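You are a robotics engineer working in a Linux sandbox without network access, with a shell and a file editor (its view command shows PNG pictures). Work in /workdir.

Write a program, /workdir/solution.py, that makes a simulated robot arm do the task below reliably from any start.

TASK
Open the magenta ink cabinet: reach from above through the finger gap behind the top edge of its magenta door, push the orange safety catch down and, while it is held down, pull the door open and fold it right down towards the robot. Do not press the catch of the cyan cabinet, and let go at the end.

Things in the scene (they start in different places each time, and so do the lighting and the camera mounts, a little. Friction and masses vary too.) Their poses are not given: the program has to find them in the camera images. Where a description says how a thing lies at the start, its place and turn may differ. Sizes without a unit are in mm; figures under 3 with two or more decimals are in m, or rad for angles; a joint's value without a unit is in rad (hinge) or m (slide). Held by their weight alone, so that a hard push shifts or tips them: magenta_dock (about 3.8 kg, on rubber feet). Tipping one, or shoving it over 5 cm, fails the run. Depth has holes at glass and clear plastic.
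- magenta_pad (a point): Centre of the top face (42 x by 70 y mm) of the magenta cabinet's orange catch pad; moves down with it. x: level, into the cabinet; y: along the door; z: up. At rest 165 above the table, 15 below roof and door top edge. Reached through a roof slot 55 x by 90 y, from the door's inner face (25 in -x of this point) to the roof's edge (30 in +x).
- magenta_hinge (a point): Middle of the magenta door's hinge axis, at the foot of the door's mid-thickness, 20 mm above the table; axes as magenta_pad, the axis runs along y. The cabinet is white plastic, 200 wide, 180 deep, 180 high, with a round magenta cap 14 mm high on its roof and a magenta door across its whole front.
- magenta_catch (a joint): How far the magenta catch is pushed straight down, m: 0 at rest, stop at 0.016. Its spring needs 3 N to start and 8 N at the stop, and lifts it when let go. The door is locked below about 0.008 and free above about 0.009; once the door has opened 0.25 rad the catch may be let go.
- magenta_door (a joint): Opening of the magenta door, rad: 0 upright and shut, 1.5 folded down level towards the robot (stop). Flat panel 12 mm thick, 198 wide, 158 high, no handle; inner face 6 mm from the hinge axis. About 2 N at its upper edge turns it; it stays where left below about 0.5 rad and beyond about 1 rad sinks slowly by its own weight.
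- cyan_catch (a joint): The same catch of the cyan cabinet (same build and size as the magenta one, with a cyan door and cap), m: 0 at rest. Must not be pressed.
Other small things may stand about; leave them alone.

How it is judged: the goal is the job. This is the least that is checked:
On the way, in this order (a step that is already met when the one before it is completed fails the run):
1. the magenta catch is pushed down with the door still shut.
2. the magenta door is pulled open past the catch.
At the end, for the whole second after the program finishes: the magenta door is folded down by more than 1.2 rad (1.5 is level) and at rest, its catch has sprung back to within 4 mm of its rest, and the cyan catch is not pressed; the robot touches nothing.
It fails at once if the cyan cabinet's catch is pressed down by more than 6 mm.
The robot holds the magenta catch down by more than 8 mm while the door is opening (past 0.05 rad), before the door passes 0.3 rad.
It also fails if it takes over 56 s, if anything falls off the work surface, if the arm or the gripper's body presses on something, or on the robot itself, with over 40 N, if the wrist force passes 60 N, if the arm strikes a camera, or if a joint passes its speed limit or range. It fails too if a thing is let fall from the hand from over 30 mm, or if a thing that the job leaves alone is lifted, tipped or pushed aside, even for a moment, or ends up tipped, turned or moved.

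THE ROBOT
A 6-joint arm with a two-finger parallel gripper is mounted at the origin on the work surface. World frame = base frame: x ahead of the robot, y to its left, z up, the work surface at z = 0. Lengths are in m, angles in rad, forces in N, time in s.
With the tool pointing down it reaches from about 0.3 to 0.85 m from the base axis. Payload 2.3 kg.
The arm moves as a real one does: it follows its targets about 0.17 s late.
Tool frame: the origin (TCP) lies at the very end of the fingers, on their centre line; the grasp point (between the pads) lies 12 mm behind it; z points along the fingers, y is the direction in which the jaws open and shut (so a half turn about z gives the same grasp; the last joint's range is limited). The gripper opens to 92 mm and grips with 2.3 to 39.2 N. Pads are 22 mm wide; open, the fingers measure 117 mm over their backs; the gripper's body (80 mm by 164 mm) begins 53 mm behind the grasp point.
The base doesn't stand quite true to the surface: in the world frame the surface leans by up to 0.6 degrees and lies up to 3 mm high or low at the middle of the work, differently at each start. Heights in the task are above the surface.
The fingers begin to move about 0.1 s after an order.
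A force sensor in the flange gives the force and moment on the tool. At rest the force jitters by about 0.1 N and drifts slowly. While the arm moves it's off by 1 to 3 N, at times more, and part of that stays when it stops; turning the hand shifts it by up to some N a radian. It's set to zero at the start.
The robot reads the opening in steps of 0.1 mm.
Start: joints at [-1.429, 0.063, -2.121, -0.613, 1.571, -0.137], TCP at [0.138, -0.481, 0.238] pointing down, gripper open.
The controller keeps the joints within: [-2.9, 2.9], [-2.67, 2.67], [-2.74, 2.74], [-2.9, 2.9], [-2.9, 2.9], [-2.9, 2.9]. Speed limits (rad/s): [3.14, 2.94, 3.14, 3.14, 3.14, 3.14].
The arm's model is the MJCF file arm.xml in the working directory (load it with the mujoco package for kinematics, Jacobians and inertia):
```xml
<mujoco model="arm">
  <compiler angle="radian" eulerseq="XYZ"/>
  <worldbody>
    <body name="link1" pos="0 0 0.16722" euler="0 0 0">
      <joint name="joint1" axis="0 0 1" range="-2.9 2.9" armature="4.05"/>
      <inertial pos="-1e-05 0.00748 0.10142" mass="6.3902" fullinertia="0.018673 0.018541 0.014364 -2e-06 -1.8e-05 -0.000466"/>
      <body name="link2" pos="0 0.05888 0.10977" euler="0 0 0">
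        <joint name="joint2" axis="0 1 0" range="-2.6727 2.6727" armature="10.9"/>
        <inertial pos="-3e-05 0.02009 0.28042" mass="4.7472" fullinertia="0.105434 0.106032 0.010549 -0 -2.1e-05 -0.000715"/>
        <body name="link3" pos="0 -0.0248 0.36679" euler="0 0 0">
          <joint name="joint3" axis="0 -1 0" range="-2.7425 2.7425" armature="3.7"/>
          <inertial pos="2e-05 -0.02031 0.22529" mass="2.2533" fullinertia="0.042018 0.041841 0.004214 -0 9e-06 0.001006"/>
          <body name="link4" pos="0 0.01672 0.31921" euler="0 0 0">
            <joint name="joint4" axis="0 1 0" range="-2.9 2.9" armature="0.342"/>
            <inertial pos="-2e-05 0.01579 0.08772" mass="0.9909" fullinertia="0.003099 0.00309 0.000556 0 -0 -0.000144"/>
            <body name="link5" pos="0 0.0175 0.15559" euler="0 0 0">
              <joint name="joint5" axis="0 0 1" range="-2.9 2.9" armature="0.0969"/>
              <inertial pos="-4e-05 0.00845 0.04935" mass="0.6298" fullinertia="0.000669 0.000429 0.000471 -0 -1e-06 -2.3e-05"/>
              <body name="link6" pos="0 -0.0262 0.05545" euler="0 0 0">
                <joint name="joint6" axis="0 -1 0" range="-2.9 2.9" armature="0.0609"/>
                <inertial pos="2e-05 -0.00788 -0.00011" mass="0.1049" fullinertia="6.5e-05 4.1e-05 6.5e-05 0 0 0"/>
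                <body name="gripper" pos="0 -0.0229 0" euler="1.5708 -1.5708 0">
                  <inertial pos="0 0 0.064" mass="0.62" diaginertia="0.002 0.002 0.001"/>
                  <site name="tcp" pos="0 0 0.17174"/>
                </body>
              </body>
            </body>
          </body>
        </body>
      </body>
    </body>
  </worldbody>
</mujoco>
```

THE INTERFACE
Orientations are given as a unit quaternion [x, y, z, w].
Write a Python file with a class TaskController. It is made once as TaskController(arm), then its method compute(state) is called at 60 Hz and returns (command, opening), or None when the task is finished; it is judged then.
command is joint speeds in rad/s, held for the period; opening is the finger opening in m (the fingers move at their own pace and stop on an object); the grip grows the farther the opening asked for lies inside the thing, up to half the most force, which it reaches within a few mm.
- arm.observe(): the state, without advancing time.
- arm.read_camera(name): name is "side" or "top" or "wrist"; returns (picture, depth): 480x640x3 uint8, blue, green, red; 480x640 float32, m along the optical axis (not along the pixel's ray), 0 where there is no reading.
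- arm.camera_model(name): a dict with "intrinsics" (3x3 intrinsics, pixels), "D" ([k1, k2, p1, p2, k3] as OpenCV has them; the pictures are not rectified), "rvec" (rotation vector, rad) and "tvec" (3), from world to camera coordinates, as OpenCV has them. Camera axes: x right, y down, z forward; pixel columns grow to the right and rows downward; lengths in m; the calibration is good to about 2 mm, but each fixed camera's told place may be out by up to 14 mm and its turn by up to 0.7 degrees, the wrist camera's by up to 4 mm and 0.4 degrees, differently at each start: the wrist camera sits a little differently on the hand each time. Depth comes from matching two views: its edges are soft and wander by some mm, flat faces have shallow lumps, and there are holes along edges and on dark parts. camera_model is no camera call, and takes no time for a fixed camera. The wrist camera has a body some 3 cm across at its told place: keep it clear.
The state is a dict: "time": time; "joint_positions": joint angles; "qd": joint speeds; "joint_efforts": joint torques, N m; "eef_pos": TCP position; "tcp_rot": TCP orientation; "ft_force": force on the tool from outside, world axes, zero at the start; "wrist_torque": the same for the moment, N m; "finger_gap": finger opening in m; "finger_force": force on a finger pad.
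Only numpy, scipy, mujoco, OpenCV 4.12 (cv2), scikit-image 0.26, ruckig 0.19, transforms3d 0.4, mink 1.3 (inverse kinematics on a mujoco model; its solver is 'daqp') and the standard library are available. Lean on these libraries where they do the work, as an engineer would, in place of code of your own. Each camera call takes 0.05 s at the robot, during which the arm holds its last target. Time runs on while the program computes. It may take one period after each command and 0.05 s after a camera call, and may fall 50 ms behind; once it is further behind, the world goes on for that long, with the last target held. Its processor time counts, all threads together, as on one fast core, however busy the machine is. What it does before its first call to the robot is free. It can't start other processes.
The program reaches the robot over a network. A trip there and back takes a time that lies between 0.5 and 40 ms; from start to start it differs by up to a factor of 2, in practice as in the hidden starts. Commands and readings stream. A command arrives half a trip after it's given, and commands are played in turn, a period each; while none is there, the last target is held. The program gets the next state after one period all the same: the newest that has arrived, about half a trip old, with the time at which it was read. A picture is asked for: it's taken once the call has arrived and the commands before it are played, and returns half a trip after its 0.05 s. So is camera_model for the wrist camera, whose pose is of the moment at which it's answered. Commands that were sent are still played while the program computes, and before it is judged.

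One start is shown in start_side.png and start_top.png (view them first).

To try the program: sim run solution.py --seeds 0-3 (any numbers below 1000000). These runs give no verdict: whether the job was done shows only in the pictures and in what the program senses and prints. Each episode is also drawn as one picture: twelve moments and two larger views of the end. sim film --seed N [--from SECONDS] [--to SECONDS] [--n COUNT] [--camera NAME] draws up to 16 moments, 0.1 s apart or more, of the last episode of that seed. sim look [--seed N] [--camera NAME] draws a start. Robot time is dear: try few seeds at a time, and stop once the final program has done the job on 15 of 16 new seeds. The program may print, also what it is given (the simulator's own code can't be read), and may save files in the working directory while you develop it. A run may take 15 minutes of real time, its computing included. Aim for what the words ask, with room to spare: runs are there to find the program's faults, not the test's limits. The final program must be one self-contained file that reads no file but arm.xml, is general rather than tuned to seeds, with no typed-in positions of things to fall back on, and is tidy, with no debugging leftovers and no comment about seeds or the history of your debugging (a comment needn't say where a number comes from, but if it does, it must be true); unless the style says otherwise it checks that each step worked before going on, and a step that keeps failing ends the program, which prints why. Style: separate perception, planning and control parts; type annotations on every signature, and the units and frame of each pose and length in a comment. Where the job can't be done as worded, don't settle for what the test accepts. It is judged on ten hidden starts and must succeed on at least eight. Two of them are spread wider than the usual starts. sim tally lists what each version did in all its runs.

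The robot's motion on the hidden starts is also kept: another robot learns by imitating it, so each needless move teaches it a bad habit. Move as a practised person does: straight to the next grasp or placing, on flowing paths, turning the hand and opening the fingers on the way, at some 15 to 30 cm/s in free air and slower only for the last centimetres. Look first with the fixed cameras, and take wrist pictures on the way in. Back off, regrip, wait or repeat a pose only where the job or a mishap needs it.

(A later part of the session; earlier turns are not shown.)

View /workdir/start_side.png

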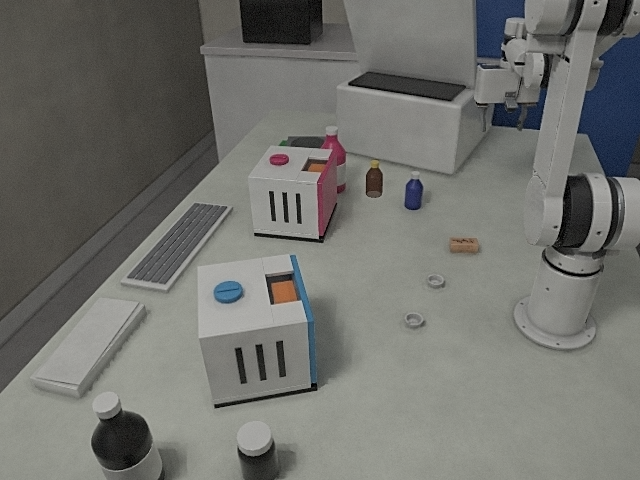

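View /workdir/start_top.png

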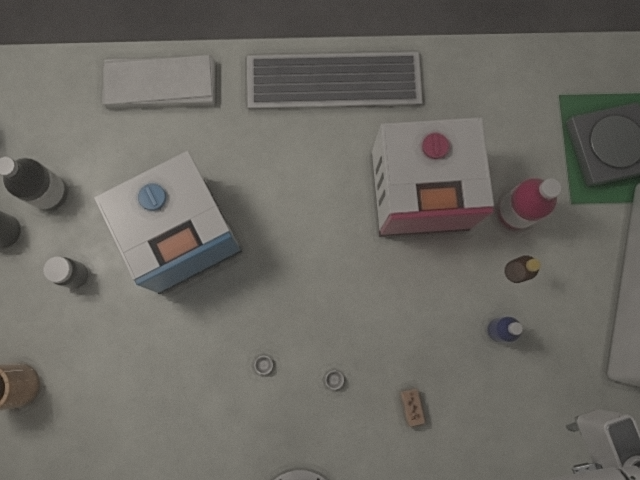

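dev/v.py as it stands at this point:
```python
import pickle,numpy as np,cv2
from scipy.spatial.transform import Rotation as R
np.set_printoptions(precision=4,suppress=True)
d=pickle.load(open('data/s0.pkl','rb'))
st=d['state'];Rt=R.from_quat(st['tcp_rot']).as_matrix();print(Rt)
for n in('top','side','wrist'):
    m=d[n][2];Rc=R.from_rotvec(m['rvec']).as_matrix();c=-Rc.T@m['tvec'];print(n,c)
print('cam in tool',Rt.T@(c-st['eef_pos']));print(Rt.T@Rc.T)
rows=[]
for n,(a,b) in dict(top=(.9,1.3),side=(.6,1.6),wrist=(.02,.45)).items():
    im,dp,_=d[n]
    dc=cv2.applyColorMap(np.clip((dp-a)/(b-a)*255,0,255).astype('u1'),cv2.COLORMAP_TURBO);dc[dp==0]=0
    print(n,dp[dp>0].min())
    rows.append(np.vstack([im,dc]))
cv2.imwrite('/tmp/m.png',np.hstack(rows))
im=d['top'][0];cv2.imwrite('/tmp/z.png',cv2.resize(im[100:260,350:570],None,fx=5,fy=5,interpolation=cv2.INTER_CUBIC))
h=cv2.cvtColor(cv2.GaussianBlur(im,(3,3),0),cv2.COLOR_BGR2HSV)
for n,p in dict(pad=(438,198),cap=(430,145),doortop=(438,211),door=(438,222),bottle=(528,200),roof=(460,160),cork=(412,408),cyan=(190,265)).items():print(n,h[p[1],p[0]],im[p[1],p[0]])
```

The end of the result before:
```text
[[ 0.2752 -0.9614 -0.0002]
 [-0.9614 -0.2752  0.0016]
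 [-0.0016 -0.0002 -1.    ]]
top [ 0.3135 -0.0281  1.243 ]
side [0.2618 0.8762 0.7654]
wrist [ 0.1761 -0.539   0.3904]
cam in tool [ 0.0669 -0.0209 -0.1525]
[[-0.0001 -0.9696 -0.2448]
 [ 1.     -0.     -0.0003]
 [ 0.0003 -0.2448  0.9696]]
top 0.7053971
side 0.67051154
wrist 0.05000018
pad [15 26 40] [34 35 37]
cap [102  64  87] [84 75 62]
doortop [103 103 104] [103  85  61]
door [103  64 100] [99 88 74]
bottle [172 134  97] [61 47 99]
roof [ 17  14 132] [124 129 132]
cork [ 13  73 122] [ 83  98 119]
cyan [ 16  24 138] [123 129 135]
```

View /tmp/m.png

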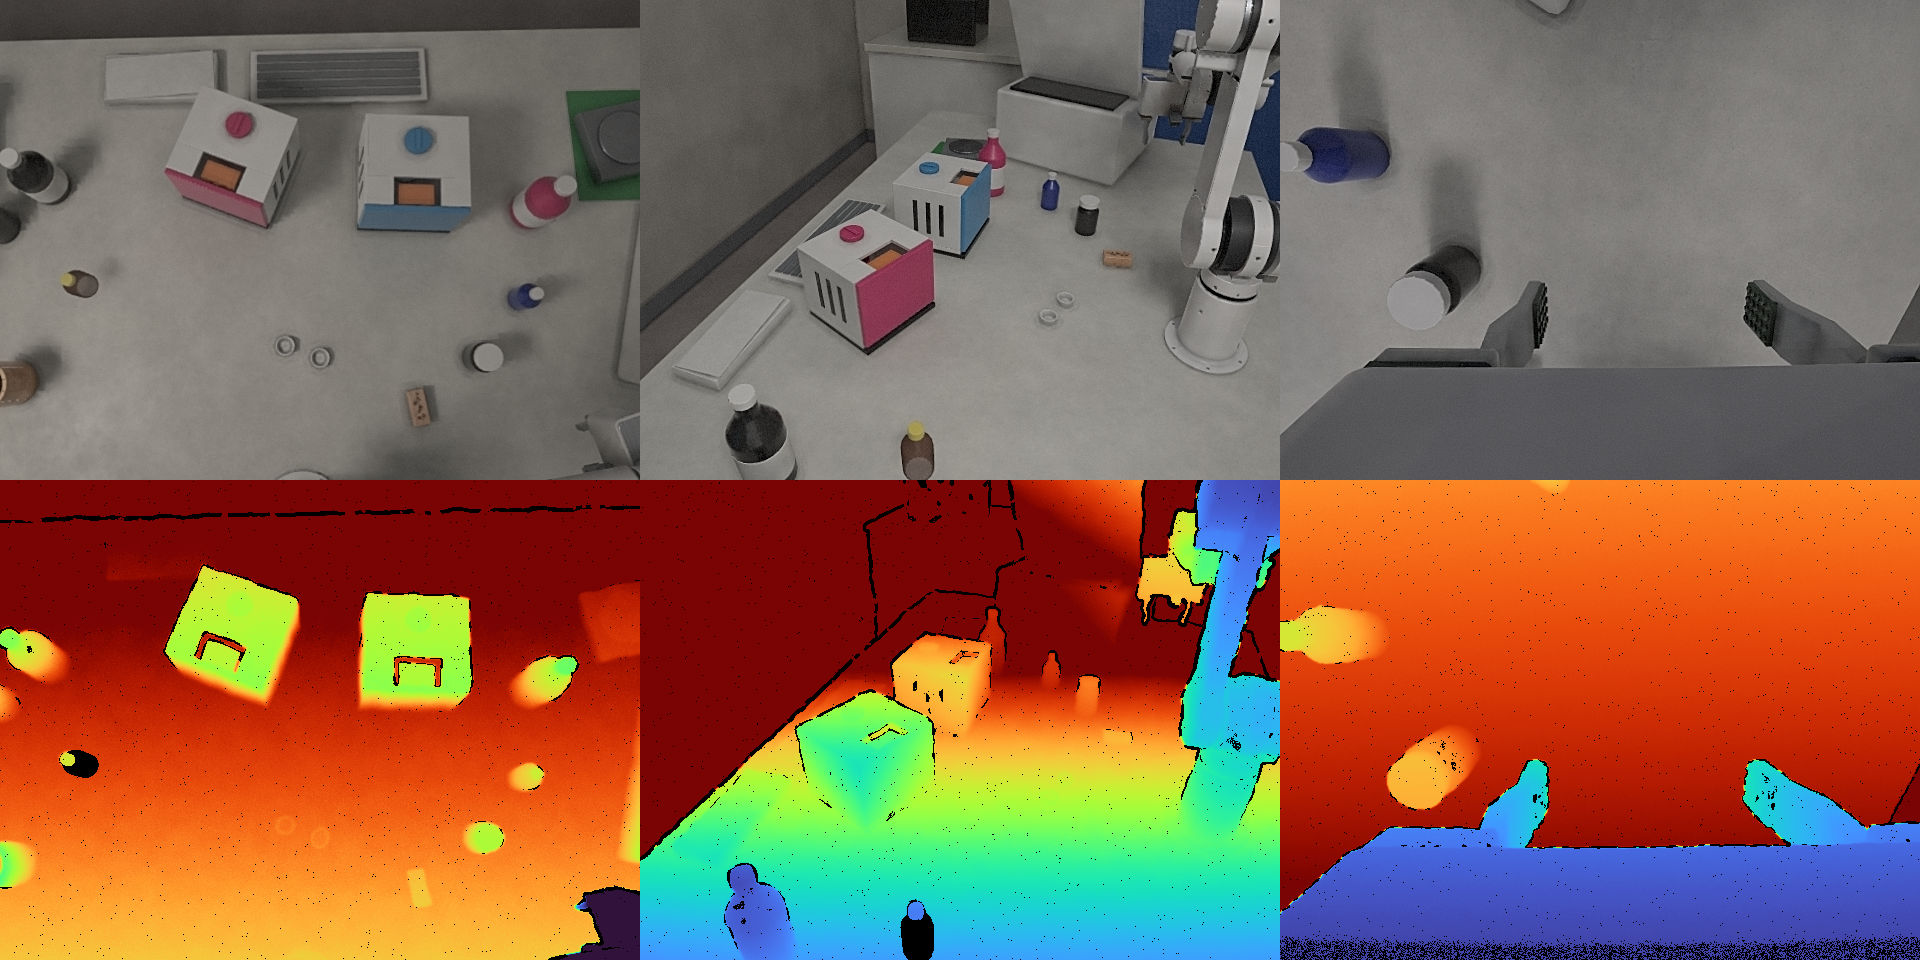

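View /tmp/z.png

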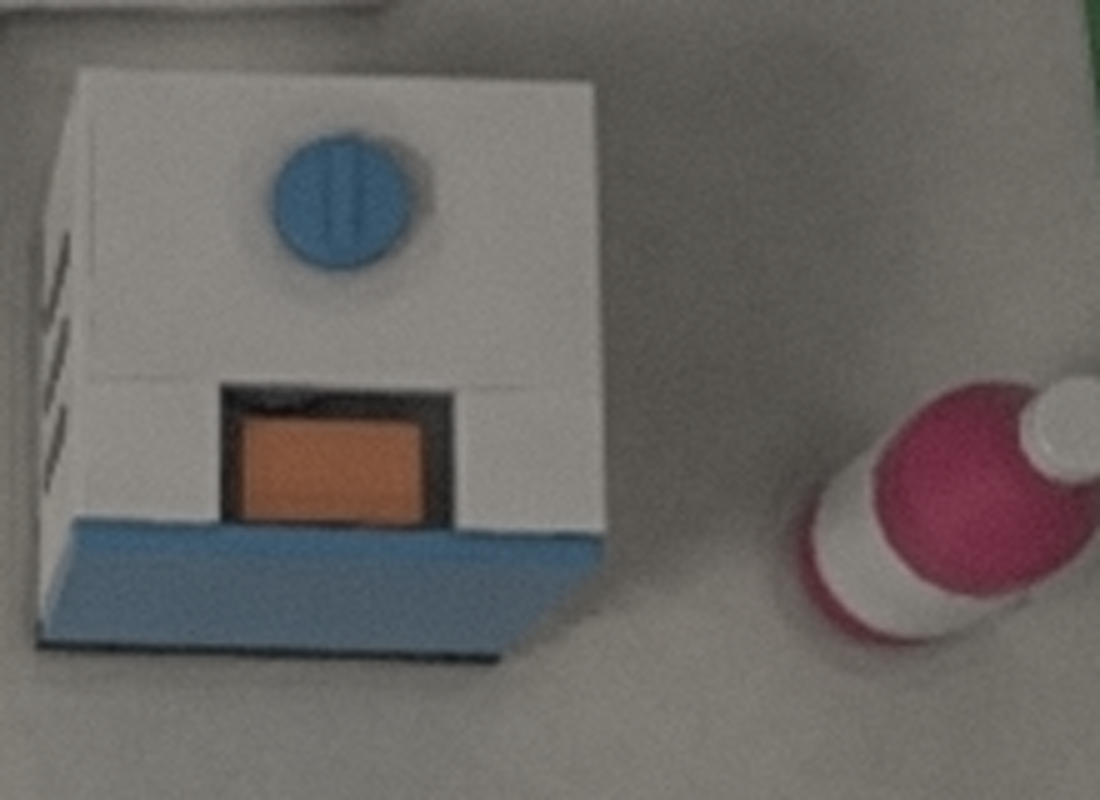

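```bash
cd /workdir; cat > dev/u.py <<'E'
import pickle,numpy as np,cv2
from scipy.spatial.transform import Rotation as R
np.set_printoptions(precision=4,suppress=True,linewidth=200)
def cloud(im,dp,m):
    v,u=np.mgrid[:480,:640]
    xy=cv2.undistortPoints(np.c_[u.ravel(),v.ravel()].astype('f8')[:,None],m['intrinsics'],m['D'])[:,0]
    P=np.c_[xy,np.ones(len(xy))]*dp.reshape(-1,1)
    P=((P-m['tvec'])@R.from_rotvec(m['rvec']).as_matrix()).reshape(480,640,3);P[dp==0]=np.nan
    return P
def scat(a,b,ar,br,s,step):
    W=int((ar[1]-ar[0])*s);H=int((br[1]-br[0])*s);im=np.full((H,W,3),255,'u1')
    for g in np.arange(np.ceil(ar[0]/step)*step,ar[1],step):
        x=int((g-ar[0])*s);cv2.line(im,(x,0),(x,H),(200,200,200));cv2.putText(im,'%d'%round(g*1000),(x,H-4),0,.35,(0,0,255))
    for g in np.arange(np.ceil(br[0]/step)*step,br[1],step):
        y=int((br[1]-g)*s);cv2.line(im,(0,y),(W,y),(200,200,200));cv2.putText(im,'%d'%round(g*1000),(0,y),0,.35,(0,0,255))
    k=(a>ar[0])&(a<ar[1]-2/s)&(b>br[0]+2/s)&(b<br[1])
    im[((br[1]-b[k])*s).astype(int),((a[k]-ar[0])*s).astype(int)]=0
    return im
E
cat > dev/v.py <<'E'
from u import *
PP=[];SS=[]
for i in range(6):
    d=pickle.load(open(f'data/s{i}.pkl','rb'));st=d['state'];Rt=R.from_quat(st['tcp_rot']).as_matrix()
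    PP.append((cloud(*d['wrist']).reshape(-1,3)-st['eef_pos'])@Rt);SS.append(cloud(*d['side']).reshape(-1,3))
    P=cloud(*d['top']);h=cv2.cvtColor(cv2.GaussianBlur(d['top'][0],(3,3),0),cv2.COLOR_BGR2HSV)
    o=(h[...,0]>4)&(h[...,0]<20)&(h[...,1]>100)&(P[...,2]>.13)
    n,l,s,_=cv2.connectedComponentsWithStats(o.astype('u1'))
    for k in range(1,n):
        if s[k,4]>60: c=np.median(P[l==k],0);print(i,s[k,4],c,np.hypot(*c[:2]),np.median(h[l==k],0))
    m=(h[...,0]>155)&(h[...,1]>80);print('  mag',np.percentile(h[m],[5,50,95],axis=0).tolist())
    k=(P[...,0]>.3)&(abs(P[...,1])<.62);print('  maxz',np.sort(P[k][:,2])[-20], 'table',np.median(P[k][:,2]))
P=PP[0]
a=scat(P[:,1],-P[:,2],(-.1,.1),(-.01,.11),4500,.01);k=abs(P[:,1])<.09;b=scat(P[k,0],-P[k,2],(-.1,.1),(-.01,.11),4500,.01)
S=SS[0];k=(abs(S[:,0])<.25)&(S[:,1]>-.6)
c=scat(S[k,1],S[k,2],(-.7,.2),(0,.75),1000,.05);e=scat(S[k,0],S[k,2],(-.45,.45),(0,.75),1000,.05)
cv2.imwrite('/tmp/m.png',np.vstack([np.hstack([a,b])[:,:1795],np.hstack([c,e])[:,:1795]]))
d=pickle.load(open(f'data/s1.pkl','rb'))
cv2.imwrite('/tmp/z.png',cv2.resize(d['side'][0][10:160,470:610],None,fx=6,fy=6,interpolation=cv2.INTER_CUBIC))
E
python dev/v.py; python -c "import matplotlib"
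```

View /tmp/m.png

View /tmp/z.png

```text
0 690 [0.663  0.14   0.1756] 0.6776501016705581 [ 10. 137. 131.]
0 661 [ 0.6141 -0.2322  0.1724] 0.6565757928820217 [ 10. 134. 123.]
  mag [[171.0, 82.0, 86.0], [173.0, 125.0, 115.0], [176.0, 150.0, 133.0]]
  maxz 0.21456267649970204 table 0.011563119848834586
1 682 [ 0.6113 -0.2589  0.1556] 0.6638688279799241 [  9.  133.  110.5]
1 619 [0.6111 0.2595 0.159 ] 0.6639349199289143 [  9. 137. 122.]
  mag [[171.0, 87.0, 70.0], [172.0, 128.0, 99.0], [175.0, 148.0, 118.0]]
  maxz 0.19960633347866136 table -0.004700735999494382
2 683 [0.6473 0.139  0.1797] 0.6620176134250563 [ 10. 135. 122.]
2 623 [ 0.5796 -0.2548  0.1754] 0.6331685705444356 [ 10. 137. 111.]
  mag [[171.0, 86.0, 68.0], [172.0, 128.0, 98.0], [175.0, 152.0, 114.0]]
  maxz 0.22208959620437896 table 0.01534759169423384
3 548 [0.6624 0.0601 0.171 ] 0.6651100701897136 [  9. 128. 135.]
3 664 [ 0.652  -0.2501  0.1721] 0.698295117474297 [  9. 137. 123.]
  mag [[171.0, 82.0, 72.0], [173.0, 126.0, 95.0], [176.0, 148.0, 115.0]]
  maxz 0.2111659906691893 table 0.008043940420863534
4 614 [0.6284 0.1428 0.1521] 0.644458933769297 [  8. 136. 108.]
4 612 [ 0.6311 -0.1376  0.1519] 0.6459337102275475 [  8. 129. 131.]
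  mag [[171.0, 87.0, 81.0], [172.0, 131.0, 104.0], [175.0, 150.0, 123.0]]
  maxz 0.1905092345666363 table -0.011599347147032212
5 611 [0.6025 0.2927 0.1573] 0.6698650599453356 [  8. 135. 125.]
5 639 [ 0.5367 -0.1205  0.1542] 0.5500355961428388 [  8. 139. 115.]
  mag [[171.0, 87.0, 78.0], [172.0, 133.0, 100.0], [174.0, 149.0, 109.0]]
  maxz 0.19760353210928128 table -0.007874626373069318
Traceback (most recent call last):
  File "<string>", line 1, in <module>
    import matplotlib
ModuleNotFoundError: No module named 'matplotlib'
```

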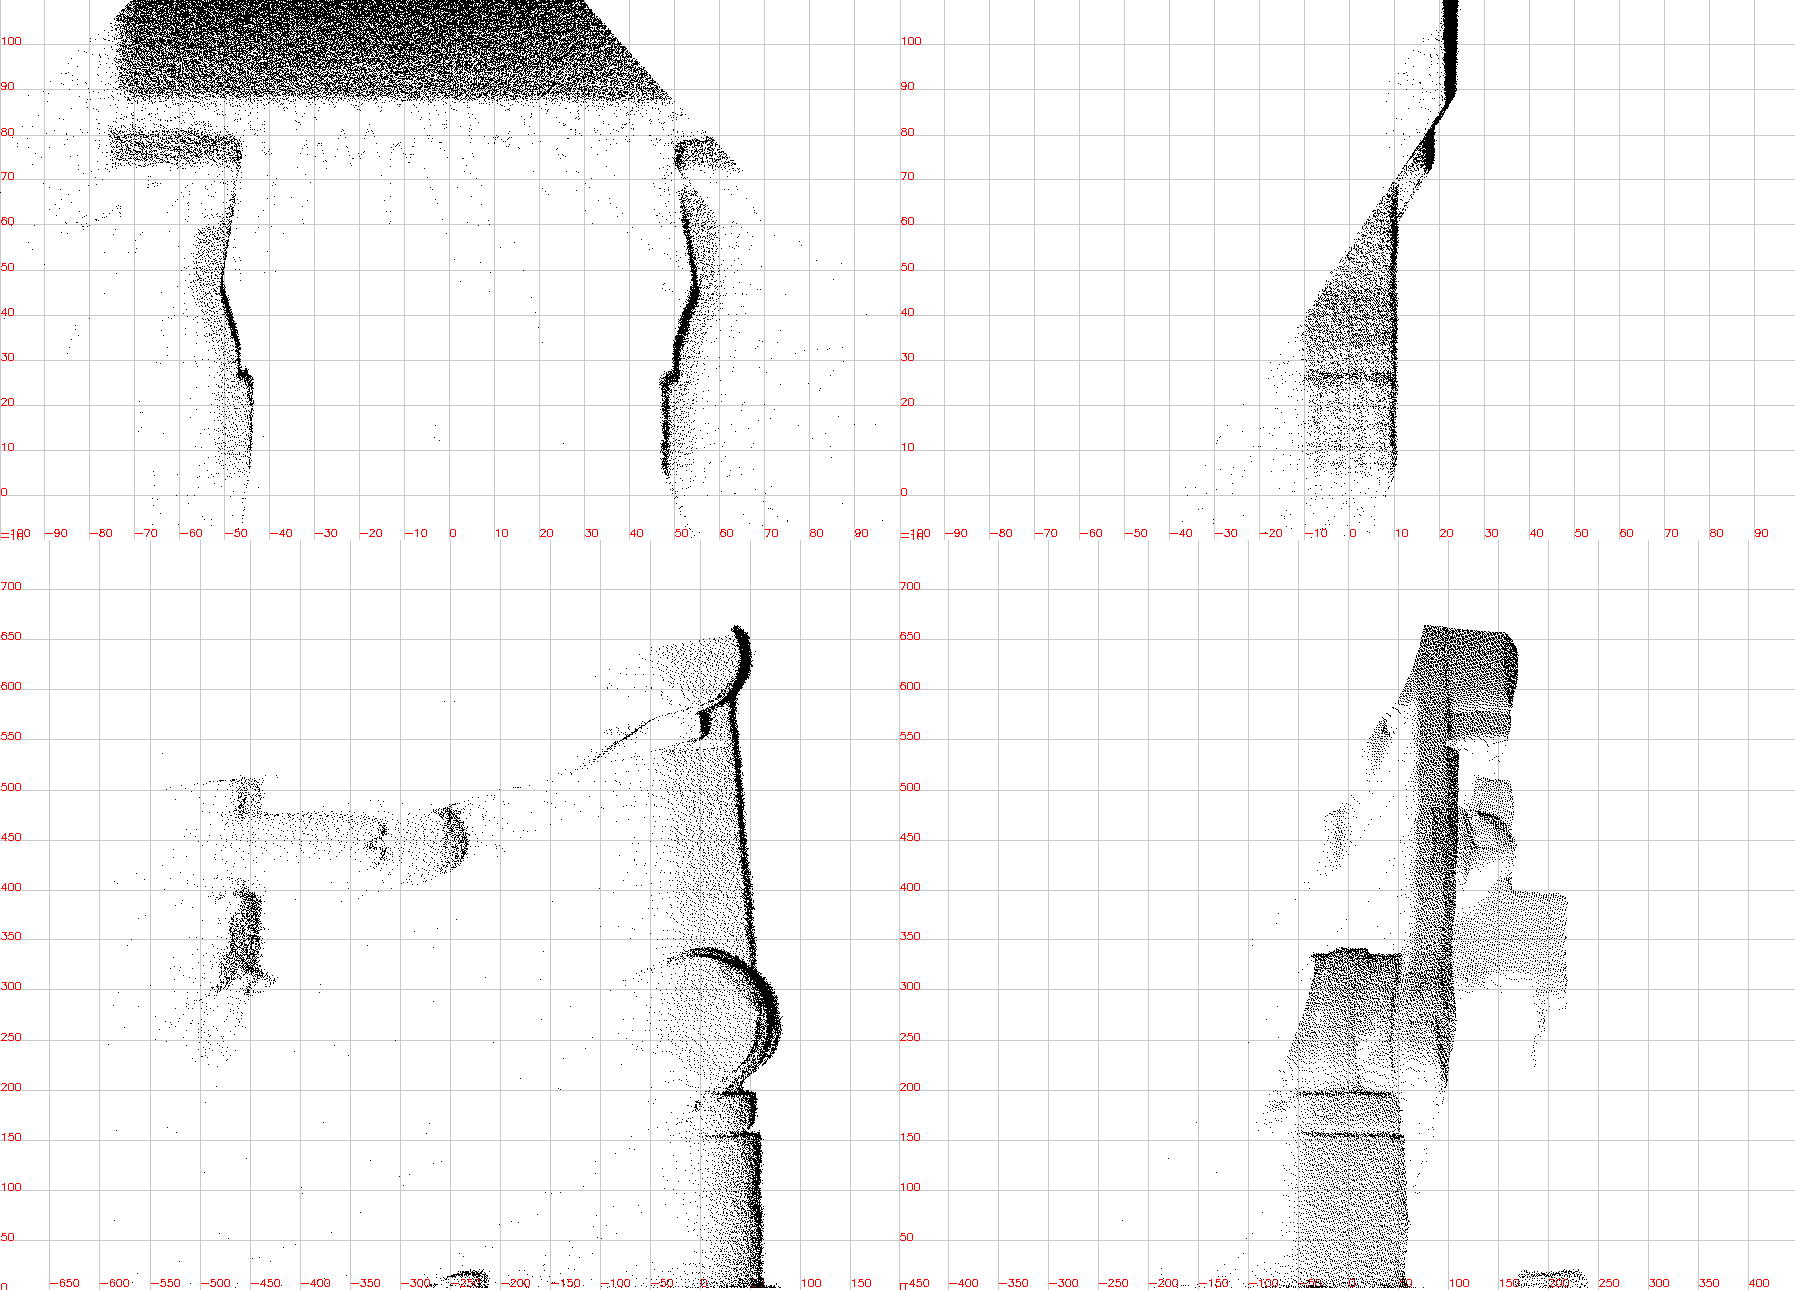

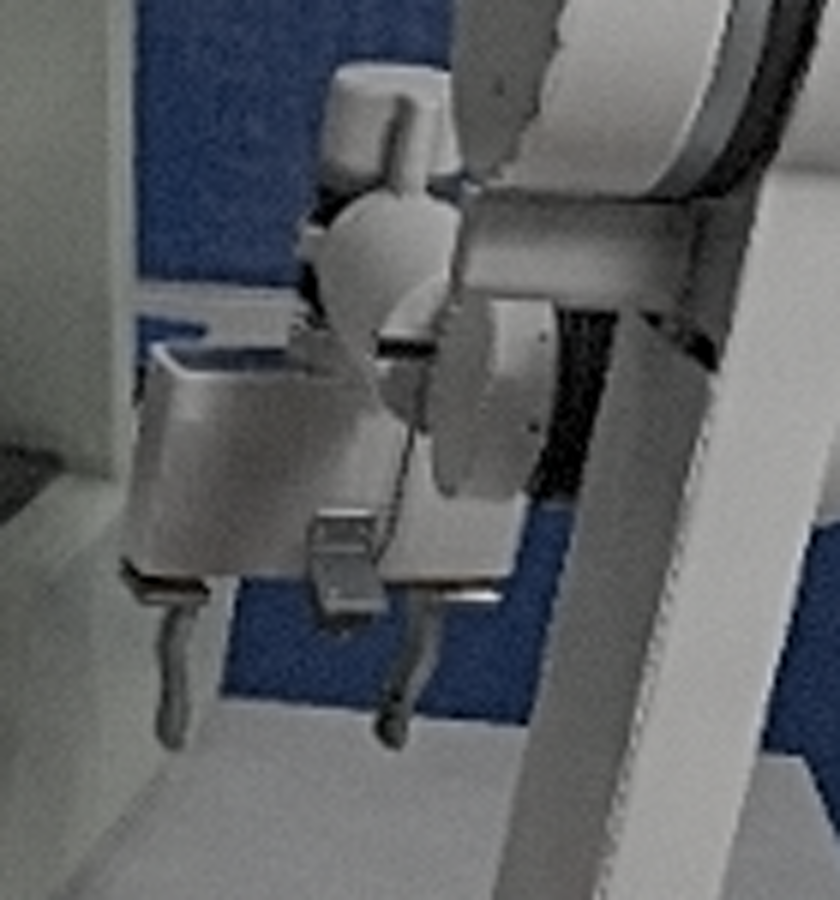

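```bash
cd /workdir; cat > solution.py <<'E'
"""Open the magenta ink cabinet.

The shut fingers enter the roof slot with the jaws' travel across the door and press
the catch. They then spread: the rear finger stays on the catch while the front one
draws the door open. Finally the hand leans towards the robot, which lets the catch up,
and the front finger follows the door down around its hinge.

Units are m, rad, N and s. Frames:
  world    the robot's base: x ahead, y left, z up.
  cabinet  origin at the centre of the catch pad at rest: x into the cabinet,
           y along the door, z up.
  tool     origin (TCP) at the finger ends: z along the fingers, y the jaws' travel.
"""
from __future__ import annotations

from collections import deque
from dataclasses import dataclass, replace
from typing import Any, Generator, Iterable, Iterator

import cv2
import mink
import mujoco
import numpy as np
import ruckig
from scipy.interpolate import BPoly
from scipy.spatial.transform import Rotation

State = dict[str, Any]
Command = tuple[np.ndarray, float]  # joint speeds (rad/s), finger opening (m)
Steps = Generator[Command, None, None]

# The robot.
PERIOD = 1 / 60  # s
ARM_LAG = 0.17  # s
FINGER_LAG = 0.10  # s
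JOINT_SPEED = 2.3  # rad/s, the most that is ever ordered
TIP_THICKNESS = 0.007  # m, of one finger at its end, along tool y
UP = np.array([0.0, 0.0, 1.0])  # world and cabinet frame

# The cabinet.
PAD_HEIGHT = 0.165  # m above the table
PAD_SIZE = np.array([0.042, 0.070])  # m, cabinet x and y
ROOF_Z = 0.015  # m, cabinet frame
SLOT_X = 0.0025  # m, cabinet frame: middle of the roof slot
HINGE = np.array([-0.031, 0.0, -0.145])  # m, cabinet frame
DOOR_HALF_THICKNESS = 0.006  # m
DOOR_HALF_WIDTH = 0.099  # m
DOOR_HEIGHT = 0.158  # m

# The motion.
LOOK_Z = 0.085  # m, cabinet frame: TCP height for the wrist picture
TOUCH_Z = 0.010  # m, cabinet frame: TCP height from which the pad is felt for
PRESS_DEPTH = 0.013  # m: between the catch's release (0.009) and its stop (0.016)
FREE_ANGLE = 0.33  # rad: the catch is held down until the door is this far open
FOLDED_ANGLE = 1.47  # rad: just short of the door's stop
DONE_ANGLE = 1.38  # rad: the least measured angle that counts as folded down
LEAN = 0.30  # rad: keeps the gripper's body off the roof's edge while folding
LIFT = 0.07  # m, world z: rise of the hand when it lets go
FREE_SPEED = 0.28  # m/s
NEAR_SPEED = 0.09  # m/s
TOUCH_SPEED = 0.03  # m/s
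ACCELERATION = 0.6  # m/s^2

# The checks.
TOUCH_FORCE = 2.0  # N: sudden rise that marks contact with the pad
HOLD_FORCE = 3.5  # N: the least that a pressed catch pushes back with
BLOCKED_FORCE = 16.0  # N: something is in the way
ATTEMPTS = 3


class StepFailed(Exception):
    """A step did not do what it should; the message says why."""


@dataclass(frozen=True)
class Pose:
    """A frame within its parent frame, which is the world unless stated otherwise."""

    position: np.ndarray  # m, parent frame
    rotation: Rotation  # from this frame to the parent

    def to_parent(self, points: np.ndarray) -> np.ndarray:
        """Points (m) of this frame, in the parent frame."""
        return self.rotation.apply(points) + self.position

    def to_local(self, points: np.ndarray) -> np.ndarray:
        """Points (m) of the parent frame, in this frame."""
        return self.rotation.apply(points - self.position, inverse=True)


def tool_pose(state: State) -> Pose:
    """The measured tool frame in the world."""
    return Pose(np.array(state["eef_pos"]), Rotation.from_quat(state["tcp_rot"]))


# ------------------------------------------------------------------------- perception


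class View:
    """One colour and depth picture, with the camera's pose in the world."""

    def __init__(self, picture: np.ndarray, depth: np.ndarray, model: dict[str, Any],
                 camera: Pose) -> None:
        self._depth = depth  # m along the optical axis
        self._model = model
        self._camera = camera
        hsv = cv2.cvtColor(cv2.GaussianBlur(picture, (3, 3), 0), cv2.COLOR_BGR2HSV)
        self.orange = cv2.inRange(hsv, (3, 90, 40), (22, 255, 255))
        self.magenta = cv2.inRange(hsv, (155, 70, 25), (179, 255, 255))

    def _rays(self, pixels: np.ndarray) -> np.ndarray:
        """World directions, per unit of depth, through (column, row) pixels."""
        if not len(pixels):
            return np.empty((0, 3))
        plane = cv2.undistortPoints(pixels.astype(float)[:, None],
                                    self._model["intrinsics"], self._model["D"])[:, 0]
        return self._camera.rotation.apply(np.column_stack([plane, np.ones(len(plane))]))

    def points(self, mask: np.ndarray, most: int = 4000) -> np.ndarray:
        """Up to `most` of the surface points (m, world) under a mask."""
        rows, columns = np.nonzero((mask > 0) & (self._depth > 0))
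        pixels = np.column_stack([columns, rows])[::len(rows) // most + 1]
        depth = self._depth[pixels[:, 1], pixels[:, 0], None]
        return self._camera.position + self._rays(pixels) * depth

    def on_level(self, pixels: np.ndarray, height: float) -> np.ndarray:
        """Points (m, world) where the pixels' rays meet world z = height (m)."""
        rays = self._rays(pixels)
        return self._camera.position + rays * (height - self._camera.position[2]) / rays[:, 2:]


def pad_outlines(view: View) -> Iterator[np.ndarray]:
    """Outlines (m, world) of the orange patches at about a catch pad's height."""
    mask = cv2.morphologyEx(view.orange, cv2.MORPH_OPEN, np.ones((3, 3), np.uint8))
    for contour in cv2.findContours(mask, cv2.RETR_EXTERNAL, cv2.CHAIN_APPROX_NONE)[0]:
        if cv2.contourArea(contour) < 40:
            continue
        points = view.points(cv2.drawContours(np.zeros_like(mask), [contour], 0, 255, -1))
        if len(points) < 20:
            continue
        height = float(np.median(points[:, 2]))  # m, world
        if abs(height - PAD_HEIGHT) < 0.04:
            yield view.on_level(contour[:, 0], height)


def fit_cabinet(outline: np.ndarray, magenta: np.ndarray) -> Pose | None:
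    """The cabinet frame, if the outline is a catch pad's and lies behind a magenta door.

    The outline and the magenta points are in m, world frame.
    """
    middle = outline.mean(axis=0)
    offsets = magenta - middle  # m, world axes
    offsets = offsets[np.abs(offsets[:, 2] - ROOF_Z) < 0.012, :2]
    distances = np.linalg.norm(offsets, axis=1)
    if np.count_nonzero(distances < 0.05) < 10:
        return None

    # Only the door comes this close to the pad; the cap lies on the opposite side.
    outward = offsets[distances < 0.05].mean(axis=0)
    edge = offsets[(distances < DOOR_HALF_WIDTH) & (offsets @ outward > 0)]
    along = cv2.fitLine(edge.astype(np.float32), cv2.DIST_HUBER, 0.008, 1e-4, 1e-3).ravel()
    inward = np.array([along[1], -along[0]], float)
    inward *= -np.sign(inward @ outward)
    frame = Pose(middle, Rotation.from_euler("z", np.arctan2(inward[1], inward[0])))

    low, high = np.percentile(frame.to_local(outline), [4, 96], axis=0)  # m, cabinet axes
    if np.any(np.abs((high - low)[:2] - PAD_SIZE) > 0.014):
        return None
    return replace(frame, position=frame.to_parent((low + high) / 2))


def find_cabinet(view: View) -> Pose | None:
    """The frame of the shut magenta cabinet in the world, if the view shows it."""
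    magenta = view.points(view.magenta)
    fits = (fit_cabinet(outline, magenta) for outline in pad_outlines(view))
    return next((fit for fit in fits if fit is not None), None)


def find_door_angle(view: View, cabinet: Pose) -> float | None:
    """The opening (rad) of the magenta door, if the view shows its inner face."""
    points = view.points(view.magenta)
    if not len(points):
        return None
    x, y, z = (cabinet.to_local(points) - HINGE).T  # m from the hinge, cabinet axes
    radius = np.hypot(x, z)
    door = ((np.abs(y) < DOOR_HALF_WIDTH - 0.01) & (x < 0.02)
            & (radius > DOOR_HEIGHT / 2) & (radius < DOOR_HEIGHT + 0.01))
    if np.count_nonzero(door) < 50:
        return None
    return float(np.median(np.arctan2(-x, z)[door]
                           + np.arcsin(DOOR_HALF_THICKNESS / radius[door])))


class Cameras:
    """Takes views. To be made while the arm is at rest."""

    def __init__(self, arm: Any) -> None:
        self._arm = arm
        self._models = {name: arm.camera_model(name) for name in ("top", "side", "wrist")}
        tool, camera = tool_pose(arm.observe()), self._told_pose("wrist")
        # The wrist camera in the tool frame.
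        self._mount = Pose(tool.to_local(camera.position), tool.rotation.inv() * camera.rotation)

    def _told_pose(self, name: str) -> Pose:
        """A camera's frame in the world at the start."""
        rotation = Rotation.from_rotvec(self._models[name]["rvec"]).inv()
        return Pose(-rotation.apply(self._models[name]["tvec"]), rotation)

    def view(self, name: str) -> View:
        picture, depth = self._arm.read_camera(name)
        if name == "wrist":
            tool = tool_pose(self._arm.observe())
            camera = Pose(tool.to_parent(self._mount.position),
                          tool.rotation * self._mount.rotation)
        else:
            camera = self._told_pose(name)
        return View(picture, depth, self._models[name], camera)


# --------------------------------------------------------------------------- planning


@dataclass(frozen=True)
class Target:
    """What the hand is asked for during one period."""

    pose: Pose  # tool frame in the world
    gap: float  # m between the fingers


def ramp(start: float, end: float, speed: float, acceleration: float,
         start_speed: float = 0.0, end_speed: float = 0.0) -> Iterator[float]:
    """One coordinate (m or rad) per period along a jerk-limited move."""
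    move = ruckig.InputParameter(1)
    move.current_position, move.current_velocity = [start], [start_speed]
    move.target_position, move.target_velocity = [end], [end_speed]
    move.max_velocity, move.max_acceleration = [speed], [acceleration]
    move.max_jerk = [8 * acceleration]
    trajectory = ruckig.Trajectory(1)
    ruckig.Ruckig(1).calculate(move, trajectory)
    periods = max(1, round(trajectory.duration / PERIOD))
    for time in np.linspace(0, trajectory.duration, periods + 1)[1:]:
        yield trajectory.at_time(time)[0][0]


def ease(value: float, low: float, high: float) -> float:
    """Rises smoothly from 0 to 1 as the value goes from low to high."""
    share = min(max((value - low) / (high - low), 0.0), 1.0)
    return share * share * (3 - 2 * share)


def curve(start: Target, handles: list[np.ndarray], end: Target, speed: float,
          start_speed: float = 0.0, end_speed: float = 0.0) -> Iterator[Target]:
    """A Bezier path that turns the hand and moves the fingers on the way.

    The handles are its inner control points (m, world); speeds are in m/s.
    """
    controls = np.array([start.pose.position, *handles, end.pose.position])
    path = BPoly(controls[:, None], [0, 1])
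    knots = np.linspace(0, 1, 400)
    lengths = np.append(0, np.cumsum(np.linalg.norm(np.diff(path(knots), axis=0), axis=1)))
    turn = (end.pose.rotation * start.pose.rotation.inv()).as_rotvec()  # rad, world axes
    for length in ramp(0, lengths[-1], speed, ACCELERATION, start_speed, end_speed):
        share = ease(length, 0, max(0.9 * lengths[-1], 1e-6))
        pose = Pose(path(np.interp(length, lengths, knots)),
                    Rotation.from_rotvec(share * turn) * start.pose.rotation)
        yield Target(pose, start.gap + share * (end.gap - start.gap))


@dataclass(frozen=True)
class Planner:
    """The hand's paths for a cabinet at a given place."""

    cabinet: Pose  # cabinet frame in the world
    upright: Rotation  # tool to cabinet frame: fingers down, jaws across the door

    @staticmethod
    def for_cabinet(cabinet: Pose, tool: Pose) -> Planner:
        """Picks the nearer of the two hand turns that leave the last joint some room."""
        bearing = cabinet.position[:2] / np.linalg.norm(cabinet.position[:2])  # world xy

        def cost(upright: Rotation) -> tuple[bool, float]:
            rotation = cabinet.rotation * upright
            # The last joint is near the middle of its range with tool x along the bearing.
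            cramped = rotation.apply([1, 0, 0])[:2] @ bearing < np.cos(2.45)
            return bool(cramped), (rotation * tool.rotation.inv()).magnitude()

        turns = [Rotation.from_euler("xz", [np.pi, yaw]) for yaw in (-np.pi / 2, np.pi / 2)]
        return Planner(cabinet, min(turns, key=cost))

    def _target(self, tcp: np.ndarray, gap: float = 0.0, lean: float = 0.0) -> Target:
        """TCP (m, cabinet frame), gap (m) and the hand's lean (rad) towards the robot."""
        rotation = self.cabinet.rotation * Rotation.from_euler("y", -lean) * self.upright
        return Target(Pose(self.cabinet.to_parent(tcp), rotation), gap)

    def in_slot(self, height: float) -> Target:
        """Shut fingers on the slot's centre line, at a height (m, cabinet frame)."""
        return self._target(np.array([SLOT_X, 0.0, height]))

    def approach(self, start: Target) -> Iterator[Target]:
        """A low arch over the things on the table that ends on the way down to the slot."""
        end = self.in_slot(LOOK_Z)
        above = end.pose.position + 0.07 * UP  # m, world
        climb = np.append(0.8 * start.pose.position[:2] + 0.2 * above[:2], above[2])  # m, world
        climb[:2] *= np.linalg.norm(start.pose.position[:2]) / np.linalg.norm(climb[:2])
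        return curve(start, [climb, above], end, FREE_SPEED, end_speed=NEAR_SPEED)

    def enter(self, start: Target, start_speed: float) -> Iterator[Target]:
        """Into the slot, centred before the fingers pass the roof."""
        handles = [start.pose.position - 0.02 * UP, self.in_slot(0.05).pose.position,
                   self.in_slot(0.035).pose.position]  # m, world
        return curve(start, handles, self.in_slot(TOUCH_Z), NEAR_SPEED, start_speed, TOUCH_SPEED)

    def press(self, start: Target, depth: float) -> Iterator[Target]:
        """On down, to a depth (m) below the pad's rest."""
        height = self.cabinet.to_local(start.pose.position)[2]  # m, cabinet frame
        return map(self.in_slot, ramp(height, -depth, TOUCH_SPEED, ACCELERATION, -TOUCH_SPEED))

    def withdraw(self, start: Target) -> Iterator[Target]:
        """Back out of the slot, to where the wrist picture is taken."""
        return curve(replace(start, gap=0.0), [start.pose.position + 0.03 * UP],
                     self.in_slot(LOOK_Z), NEAR_SPEED)

    @staticmethod
    def _door_point(angle: float) -> np.ndarray:
        """Where (m, cabinet frame) the front finger bears on the door while folding it.

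        It is the point of the inner face that is level with the pressed pad at FREE_ANGLE.
        """
        height = -PRESS_DEPTH - HINGE[2]  # m above the hinge
        along = (height - DOOR_HALF_THICKNESS * np.sin(FREE_ANGLE)) / np.cos(FREE_ANGLE)  # m
        return HINGE + Rotation.from_euler("y", -angle).apply([DOOR_HALF_THICKNESS, 0, along])

    @property
    def spread_gap(self) -> float:
        """The gap (m) that spans from the pad to the door at FREE_ANGLE."""
        return SLOT_X - self._door_point(FREE_ANGLE)[0] - TIP_THICKNESS

    def spread(self) -> Iterator[Target]:
        """Opens the jaws while the hand shifts so that the rear finger stays in place."""
        for gap in ramp(0, self.spread_gap, 0.06, 0.3):
            yield self._target(np.array([SLOT_X - gap / 2, 0.0, -PRESS_DEPTH]), gap)

    def on_door(self, angle: float) -> Target:
        """The front finger on the door at an opening angle (rad)."""
        # Near the base the hand straightens up again, so that the wrist clears the column.
        reach = np.linalg.norm(self.cabinet.to_parent(self._door_point(FOLDED_ANGLE))[:2])  # m
        straighten = (1 - ease(reach, 0.32, 0.40)) * ease(angle, 1.0, FOLDED_ANGLE)
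        lean = LEAN * (ease(angle, FREE_ANGLE, FREE_ANGLE + 0.28) - straighten)
        tip_to_tcp = (TIP_THICKNESS + self.spread_gap / 2) * np.array(
            [np.cos(lean), 0.0, np.sin(lean)])  # m, cabinet axes
        return self._target(self._door_point(angle) + tip_to_tcp, self.spread_gap, lean)

    def fold(self, angle: float) -> Iterator[Target]:
        """Around the hinge, from an opening angle (rad) until the door is down."""
        return map(self.on_door, ramp(angle, FOLDED_ANGLE, 0.8, 1.0))

    def lift(self, start: Target) -> Iterator[Target]:
        """Off the door, backwards along the fingers."""
        end = replace(start.pose, position=start.pose.to_parent(np.array([0.0, 0.0, -LIFT])))
        return curve(start, [], replace(start, pose=end), FREE_SPEED)

    def return_to_door(self, start: Target, angle: float) -> Iterator[Target]:
        """Down from above onto a door that stands at an opening angle (rad)."""
        end = self.on_door(angle)
        return curve(start, [end.pose.position + LIFT * UP], end, NEAR_SPEED)


# ---------------------------------------------------------------------------- control


class Servo:
    """Turns hand targets into commands and keeps the recent force readings."""

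    def __init__(self, model: mujoco.MjModel, state: State) -> None:
        self._ordered = mink.Configuration(model, np.array(state["joint_positions"]))
        self._task = mink.FrameTask("tcp", "site", position_cost=1.0, orientation_cost=0.3)
        speeds = {model.joint(index).name: JOINT_SPEED for index in range(model.njnt)}
        self._limits = [mink.ConfigurationLimit(model, min_distance_from_limits=0.03),
                        mink.VelocityLimit(model, speeds)]
        # The fingers answer sooner than the arm, so their orders wait in a queue.
        self._gaps = deque([state["finger_gap"]] * round((ARM_LAG - FINGER_LAG) / PERIOD))
        self._history: deque[State] = deque([state], maxlen=10)
        self.target = Target(tool_pose(state), state["finger_gap"])

    def sense(self, state: State) -> None:
        self._history.append(state)

    @property
    def state(self) -> State:
        return self._history[-1]

    @property
    def force(self) -> np.ndarray:
        """The lightly filtered force on the tool (N, world axes)."""
        return np.median([state["ft_force"] for state in self._history][-3:], axis=0)

    def touch_height(self) -> float | None:
        """The TCP height (m, world) at which the upward force has just jumped, if it has."""
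        rise = np.array([state["ft_force"][2] for state in self._history])
        rise -= np.median(rise[:5])
        if rise[-3:].min() < TOUCH_FORCE:
            return None
        return float(self._history[-4]["eef_pos"][2])

    def command(self, target: Target) -> Command:
        """The command that brings the arm's own target to this one within a period."""
        self.target = target
        self._task.set_target(mink.SE3.from_rotation_and_translation(
            mink.SO3.from_matrix(target.pose.rotation.as_matrix()), target.pose.position))
        speeds = mink.solve_ik(self._ordered, [self._task], PERIOD, "daqp", damping=1e-6,
                               limits=self._limits)
        self._ordered.integrate_inplace(speeds, PERIOD)
        self._gaps.append(target.gap)
        return speeds, float(self._gaps.popleft())

    def hold(self, duration: float = ARM_LAG) -> Steps:
        """Keeps the last target for a time (s) while the arm catches up with it."""
        for _ in range(round(duration / PERIOD)):
            yield self.command(self.target)

    def follow(self, targets: Iterable[Target], doing: str,
               limit: float = BLOCKED_FORCE) -> Steps:
        """Plays a path; gives up if the force changes by more than the limit (N)."""
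        before = self.force
        for target in targets:
            change = np.linalg.norm(self.force - before)
            if change > limit:
                raise StepFailed(f"met {change:.0f} N while {doing}")
            yield self.command(target)


class TaskController:
    """Runs the steps of the job in order and checks each one."""

    def __init__(self, arm: Any) -> None:
        model = mujoco.MjModel.from_xml_path("arm.xml")
        self._servo = Servo(model, arm.observe())
        self._cameras = Cameras(arm)
        self._plan: Planner
        self._steps = self._run()

    def compute(self, state: State) -> Command | None:
        self._servo.sense(state)
        return next(self._steps, None)

    def _run(self) -> Steps:
        try:
            self._plan = Planner.for_cabinet(self._survey(), self._servo.target.pose)
            yield from self._servo.follow(self._plan.approach(self._servo.target), "approaching")
            yield from self._unlatch()
            yield from self._fold_down()
        except StepFailed as failure:
            print(f"Stopped: {failure}.")

    def _survey(self) -> Pose:
        """The cabinet frame in the world, roughly, from a fixed camera."""
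        for name in ("top", "side") * ATTEMPTS:
            cabinet = find_cabinet(self._cameras.view(name))
            if cabinet is not None:
                # The pad's known height is truer than a fixed camera's reading of it.
                return replace(cabinet, position=np.append(cabinet.position[:2], PAD_HEIGHT))
        raise StepFailed("the fixed cameras do not show the magenta cabinet")

    def _unlatch(self) -> Steps:
        """Presses the catch and opens the door past it; starts afresh after a mishap."""
        for attempt in range(ATTEMPTS):
            try:
                self._look_closely()
                yield from self._press_catch(NEAR_SPEED if attempt == 0 else 0.0)
                yield from self._draw_door()
                return
            except StepFailed as failure:
                print(f"Unlatching failed: {failure}.")
                yield from map(self._servo.command, self._plan.withdraw(self._servo.target))
                yield from self._servo.hold()
        raise StepFailed(f"the door could not be unlatched in {ATTEMPTS} attempts")

    def _look_closely(self) -> None:
        """Corrects the cabinet frame from a wrist picture."""
        cabinet = find_cabinet(self._cameras.view("wrist"))
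        if cabinet is None or np.linalg.norm(self._plan.cabinet.to_local(cabinet.position)) > 0.06:
            raise StepFailed("the wrist camera does not show the magenta catch under the hand")
        self._plan = replace(self._plan, cabinet=cabinet)

    def _press_catch(self, start_speed: float) -> Steps:
        """Feels for the pad, then presses it by PRESS_DEPTH from where it was touched."""
        servo = self._servo
        yield from servo.follow(self._plan.enter(servo.target, start_speed), "entering the slot")
        unloaded = servo.force
        for command in servo.follow(self._plan.press(servo.target, 0.016), "feeling for the pad"):
            yield command
            touched = servo.touch_height()  # m, world
            if touched is not None:
                break
        else:
            raise StepFailed("the catch was not felt")
        cabinet = self._plan.cabinet
        if touched - cabinet.position[2] > TOUCH_Z:
            raise StepFailed("the fingers met something above the catch")
        cabinet = replace(cabinet, position=np.append(cabinet.position[:2], touched))
        self._plan = replace(self._plan, cabinet=cabinet)
        yield from servo.follow(self._plan.press(servo.target, PRESS_DEPTH), "pressing the catch")
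        if (servo.force - unloaded)[2] < HOLD_FORCE:
            raise StepFailed("the catch does not push back")

    def _draw_door(self) -> Steps:
        """Spreads the fingers between the pressed catch and the door."""
        servo = self._servo
        yield from servo.follow(self._plan.spread(), "drawing the door open")
        if servo.state["finger_gap"] < self._plan.spread_gap / 2:
            raise StepFailed("the door does not give way")

    def _fold_down(self) -> Steps:
        """Folds the door, lets go and looks; pushes again if the door is not down."""
        servo, angle = self._servo, FREE_ANGLE
        for attempt in range(ATTEMPTS):
            try:
                if attempt > 0:
                    yield from servo.follow(self._plan.return_to_door(servo.target, angle),
                                            "returning to the door")
                yield from servo.follow(self._plan.fold(angle), "folding the door")
            except StepFailed as failure:
                print(f"Folding failed: {failure}.")
            yield from map(servo.command, self._plan.lift(servo.target))
            yield from servo.hold()
            angle = self._door_angle()
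            if angle > DONE_ANGLE:
                print(f"Done: the door is folded down by {angle:.2f} rad.")
                return
            if angle < FREE_ANGLE:
                break
        raise StepFailed(f"the door is open by only {angle:.2f} rad")

    def _door_angle(self) -> float:
        """The door's opening (rad), from the first camera that shows it."""
        for name in ("wrist", "side", "top"):
            angle = find_door_angle(self._cameras.view(name), self._plan.cabinet)
            if angle is not None:
                return angle
        raise StepFailed("no camera shows the door")
E
cat > dev/off.py <<'E'
import sys,time;sys.path.insert(0,'.')
from u import *
import solution as S, mujoco
for i in range(6):
    d=pickle.load(open(f'data/s{i}.pkl','rb'))
    for n in('top','side'):
        im,dp,m=d[n];r=R.from_rotvec(m['rvec']).inv();t=time.time()
        c=S.find_cabinet(S.View(im,dp,m,S.Pose(-r.apply(m['tvec']),r)))
        print(i,n,c and (c.position,c.rotation.as_rotvec()[2]),round(time.time()-t,3))
M=mujoco.MjModel.from_xml_path('arm.xml');st=d['state']
for r in(.5,.56,.76):
  for az in(-.55,0,.55):
    for yaw in(-.7,0,.7):
        cab=S.Pose(np.array([r*np.cos(az),r*np.sin(az),.165]),R.from_euler('z',yaw))
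        sv=S.Servo(M,st);p=S.Planner.for_cabinet(cab,sv.target.pose);Q=[];V=[];E=[];W=[];t=time.time()
        for f in(lambda:p.approach(sv.target),lambda:p.enter(sv.target,.09),lambda:p.press(sv.target,.013),p.spread,lambda:p.fold(.33),lambda:p.lift(sv.target)):
            for tg in f():
                V.append(sv.command(tg)[0]);Q.append(sv._ordered.q);D=sv._ordered.data;E.append(np.linalg.norm(D.site_xpos[0]-tg.pose.position));W.append(np.hypot(*D.xpos[4][:2]))
        print(r,az,yaw,'T%.1f'%(len(Q)/60),np.abs(Q).max(0).round(2),np.abs(V).max(0).round(2),'err%.4f j4 %.3f ms %.2f'%(max(E),min(W),(time.time()-t)/len(Q)*1e3))
E
python dev/off.py
```

```text
0 top (array([0.665 , 0.1396, 0.1753]), np.float64(-0.39790958014976846)) 0.01
0 side (array([0.6572, 0.1359, 0.153 ]), np.float64(-0.4005592719395937)) 0.006
1 top (array([ 0.6136, -0.2593,  0.1553]), np.float64(0.43558975881995793)) 0.006
1 side (array([ 0.6291, -0.3036,  0.1568]), np.float64(0.40786988908513405)) 0.005
2 top (array([0.6492, 0.1399, 0.1794]), np.float64(-0.2666477761752514)) 0.006
2 side (array([0.6554, 0.1423, 0.1612]), np.float64(-0.25533743091997374)) 0.004
3 top (array([ 0.6546, -0.2485,  0.172 ]), np.float64(0.26446851244277475)) 0.006
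3 side (array([ 0.6617, -0.2663,  0.1713]), np.float64(0.2576351872771008)) 0.005
4 top (array([0.631 , 0.1422, 0.1516]), np.float64(-0.5473620263707898)) 0.009
4 side (array([0.638 , 0.1326, 0.1566]), np.float64(-0.5335837265771501)) 0.003
5 top (array([ 0.5395, -0.1194,  0.1536]), np.float64(-0.05199463625300398)) 0.005
5 side (array([ 0.5416, -0.1255,  0.1602]), np.float64(-0.036519123999744996)) 0.005
0.5 -0.55 -0.7 T8.2 [1.43 0.66 2.71 2.   1.57 1.61] [0.59 1.12 0.88 2.3  0.06 1.73] err0.0250 j4 0.157 ms 0.13
0.5 -0.55 0 T8.2 [1.43 0.76 2.71 2.01 1.82 0.89] [0.59 1.23 0.75 1.59 0.72 0.91] err0.0065 j4 0.157 ms 0.13
0.5 -0.55 0.7 T8.2 [1.43 0.55 2.37 1.29 1.87 0.28] [0.6  0.62 0.17 0.73 0.89 0.59] err0.0000 j4 0.263 ms 0.13
0.5 0 -0.7 T9.0 [1.43 0.84 2.71 2.11 1.57 2.44] [0.67 1.03 0.64 1.75 0.62 1.37] err0.0006 j4 0.161 ms 0.12
0.5 0 0 T9.0 [1.43 0.65 2.71 1.97 1.63 1.43] [0.67 1.11 0.9  2.3  0.17 0.86] err0.0273 j4 0.157 ms 0.12
0.5 0 0.7 T9.0 [1.43 0.73 2.71 1.95 1.85 0.74] [0.67 1.14 0.64 1.22 0.81 0.53] err0.0006 j4 0.158 ms 0.12
0.5 0.55 -0.7 T9.7 [1.43 0.63 2.38 1.45 1.57 0.7 ] [0.84 0.64 0.32 0.72 0.89 0.52] err0.0000 j4 0.131 ms 0.12
0.5 0.55 0 T9.7 [1.43 0.82 2.71 2.11 1.57 2.2 ] [0.83 1.23 0.74 2.07 0.48 0.98] err0.0068 j4 0.131 ms 0.12
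0.5 0.55 0.7 T9.7 [1.43 0.66 2.71 1.92 1.69 1.29] [0.84 1.11 0.9  2.3  0.35 0.62] err0.0255 j4 0.131 ms 0.12
0.56 -0.55 -0.7 T8.3 [1.43 0.96 2.71 2.32 1.57 1.62] [0.57 1.06 0.88 2.24 0.05 1.65] err0.0096 j4 0.157 ms 0.13
0.56 -0.55 0 T8.3 [1.43 0.77 2.63 1.94 1.82 0.9 ] [0.57 0.9  0.75 1.52 0.69 0.88] err0.0001 j4 0.186 ms 0.13
0.56 -0.55 0.7 T8.3 [1.43 0.62 2.19 1.19 1.87 0.21] [0.57 0.51 0.18 0.6  0.89 0.52] err0.0000 j4 0.281 ms 0.13
0.56 0 -0.7 T9.2 [1.43 0.79 2.54 1.91 1.57 2.42] [0.64 0.79 0.65 1.6  0.62 1.32] err0.0001 j4 0.213 ms 0.12
0.56 0 0 T9.2 [1.43 0.95 2.71 2.32 1.63 1.45] [0.63 1.12 0.89 2.23 0.15 0.83] err0.0121 j4 0.157 ms 0.12
0.56 0 0.7 T9.2 [1.43 0.71 2.55 1.77 1.85 0.75] [0.63 0.82 0.66 1.21 0.78 0.46] err0.0001 j4 0.210 ms 0.13
0.56 0.55 -0.7 T9.9 [1.43 0.67 2.3  1.32 1.57 0.65] [0.78 0.58 0.42 0.59 0.88 0.45] err0.0000 j4 0.151 ms 0.12
0.56 0.55 0 T9.9 [1.43 0.84 2.62 2.06 1.57 2.21] [0.79 0.84 0.74 1.86 0.48 0.93] err0.0001 j4 0.151 ms 0.12
0.56 0.55 0.7 T9.9 [1.43 0.94 2.71 2.28 1.69 1.3 ] [0.79 1.12 0.89 2.13 0.32 0.57] err0.0105 j4 0.150 ms 0.12
0.76 -0.55 -0.7 T8.7 [1.43 0.88 2.12 1.62 1.57 1.65] [0.53 0.61 1.02 1.9  0.07 1.29] err0.0001 j4 0.288 ms 0.12
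0.76 -0.55 0 T8.7 [1.43 0.86 2.12 1.41 1.8  0.93] [0.53 0.61 0.9  1.47 0.62 0.72] err0.0001 j4 0.288 ms 0.12
0.76 -0.55 0.7 T8.7 [1.43 0.92 2.12 0.82 1.87 0.23] [0.53 0.61 0.78 0.37 0.89 0.36] err0.0000 j4 0.288 ms 0.12
0.76 0 -0.7 T9.7 [1.43 0.89 2.12 1.36 1.57 2.36] [0.58 0.59 0.8  1.44 0.6  1.12] err0.0001 j4 0.268 ms 0.12
0.76 0 0 T9.7 [1.43 0.88 2.12 1.63 1.61 1.48] [0.58 0.59 1.04 1.9  0.1  0.73] err0.0001 j4 0.268 ms 0.12
0.76 0 0.7 T9.7 [1.43 0.86 2.12 1.3  1.83 0.78] [0.58 0.59 0.82 1.25 0.73 0.45] err0.0001 j4 0.268 ms 0.13
0.76 0.55 -0.7 T10.5 [1.43 0.95 2.23 0.9  1.57 0.55] [0.69 0.63 0.85 0.5  0.87 0.33] err0.0000 j4 0.197 ms 0.12
0.76 0.55 0 T10.5 [1.43 0.88 2.23 1.46 1.57 2.18] [0.69 0.63 0.89 1.63 0.47 0.81] err0.0001 j4 0.197 ms 0.12
0.76 0.55 0.7 T10.5 [1.43 0.88 2.23 1.6  1.67 1.33] [0.69 0.63 1.03 1.85 0.26 0.51] err0.0001 j4 0.197 ms 0.12
```

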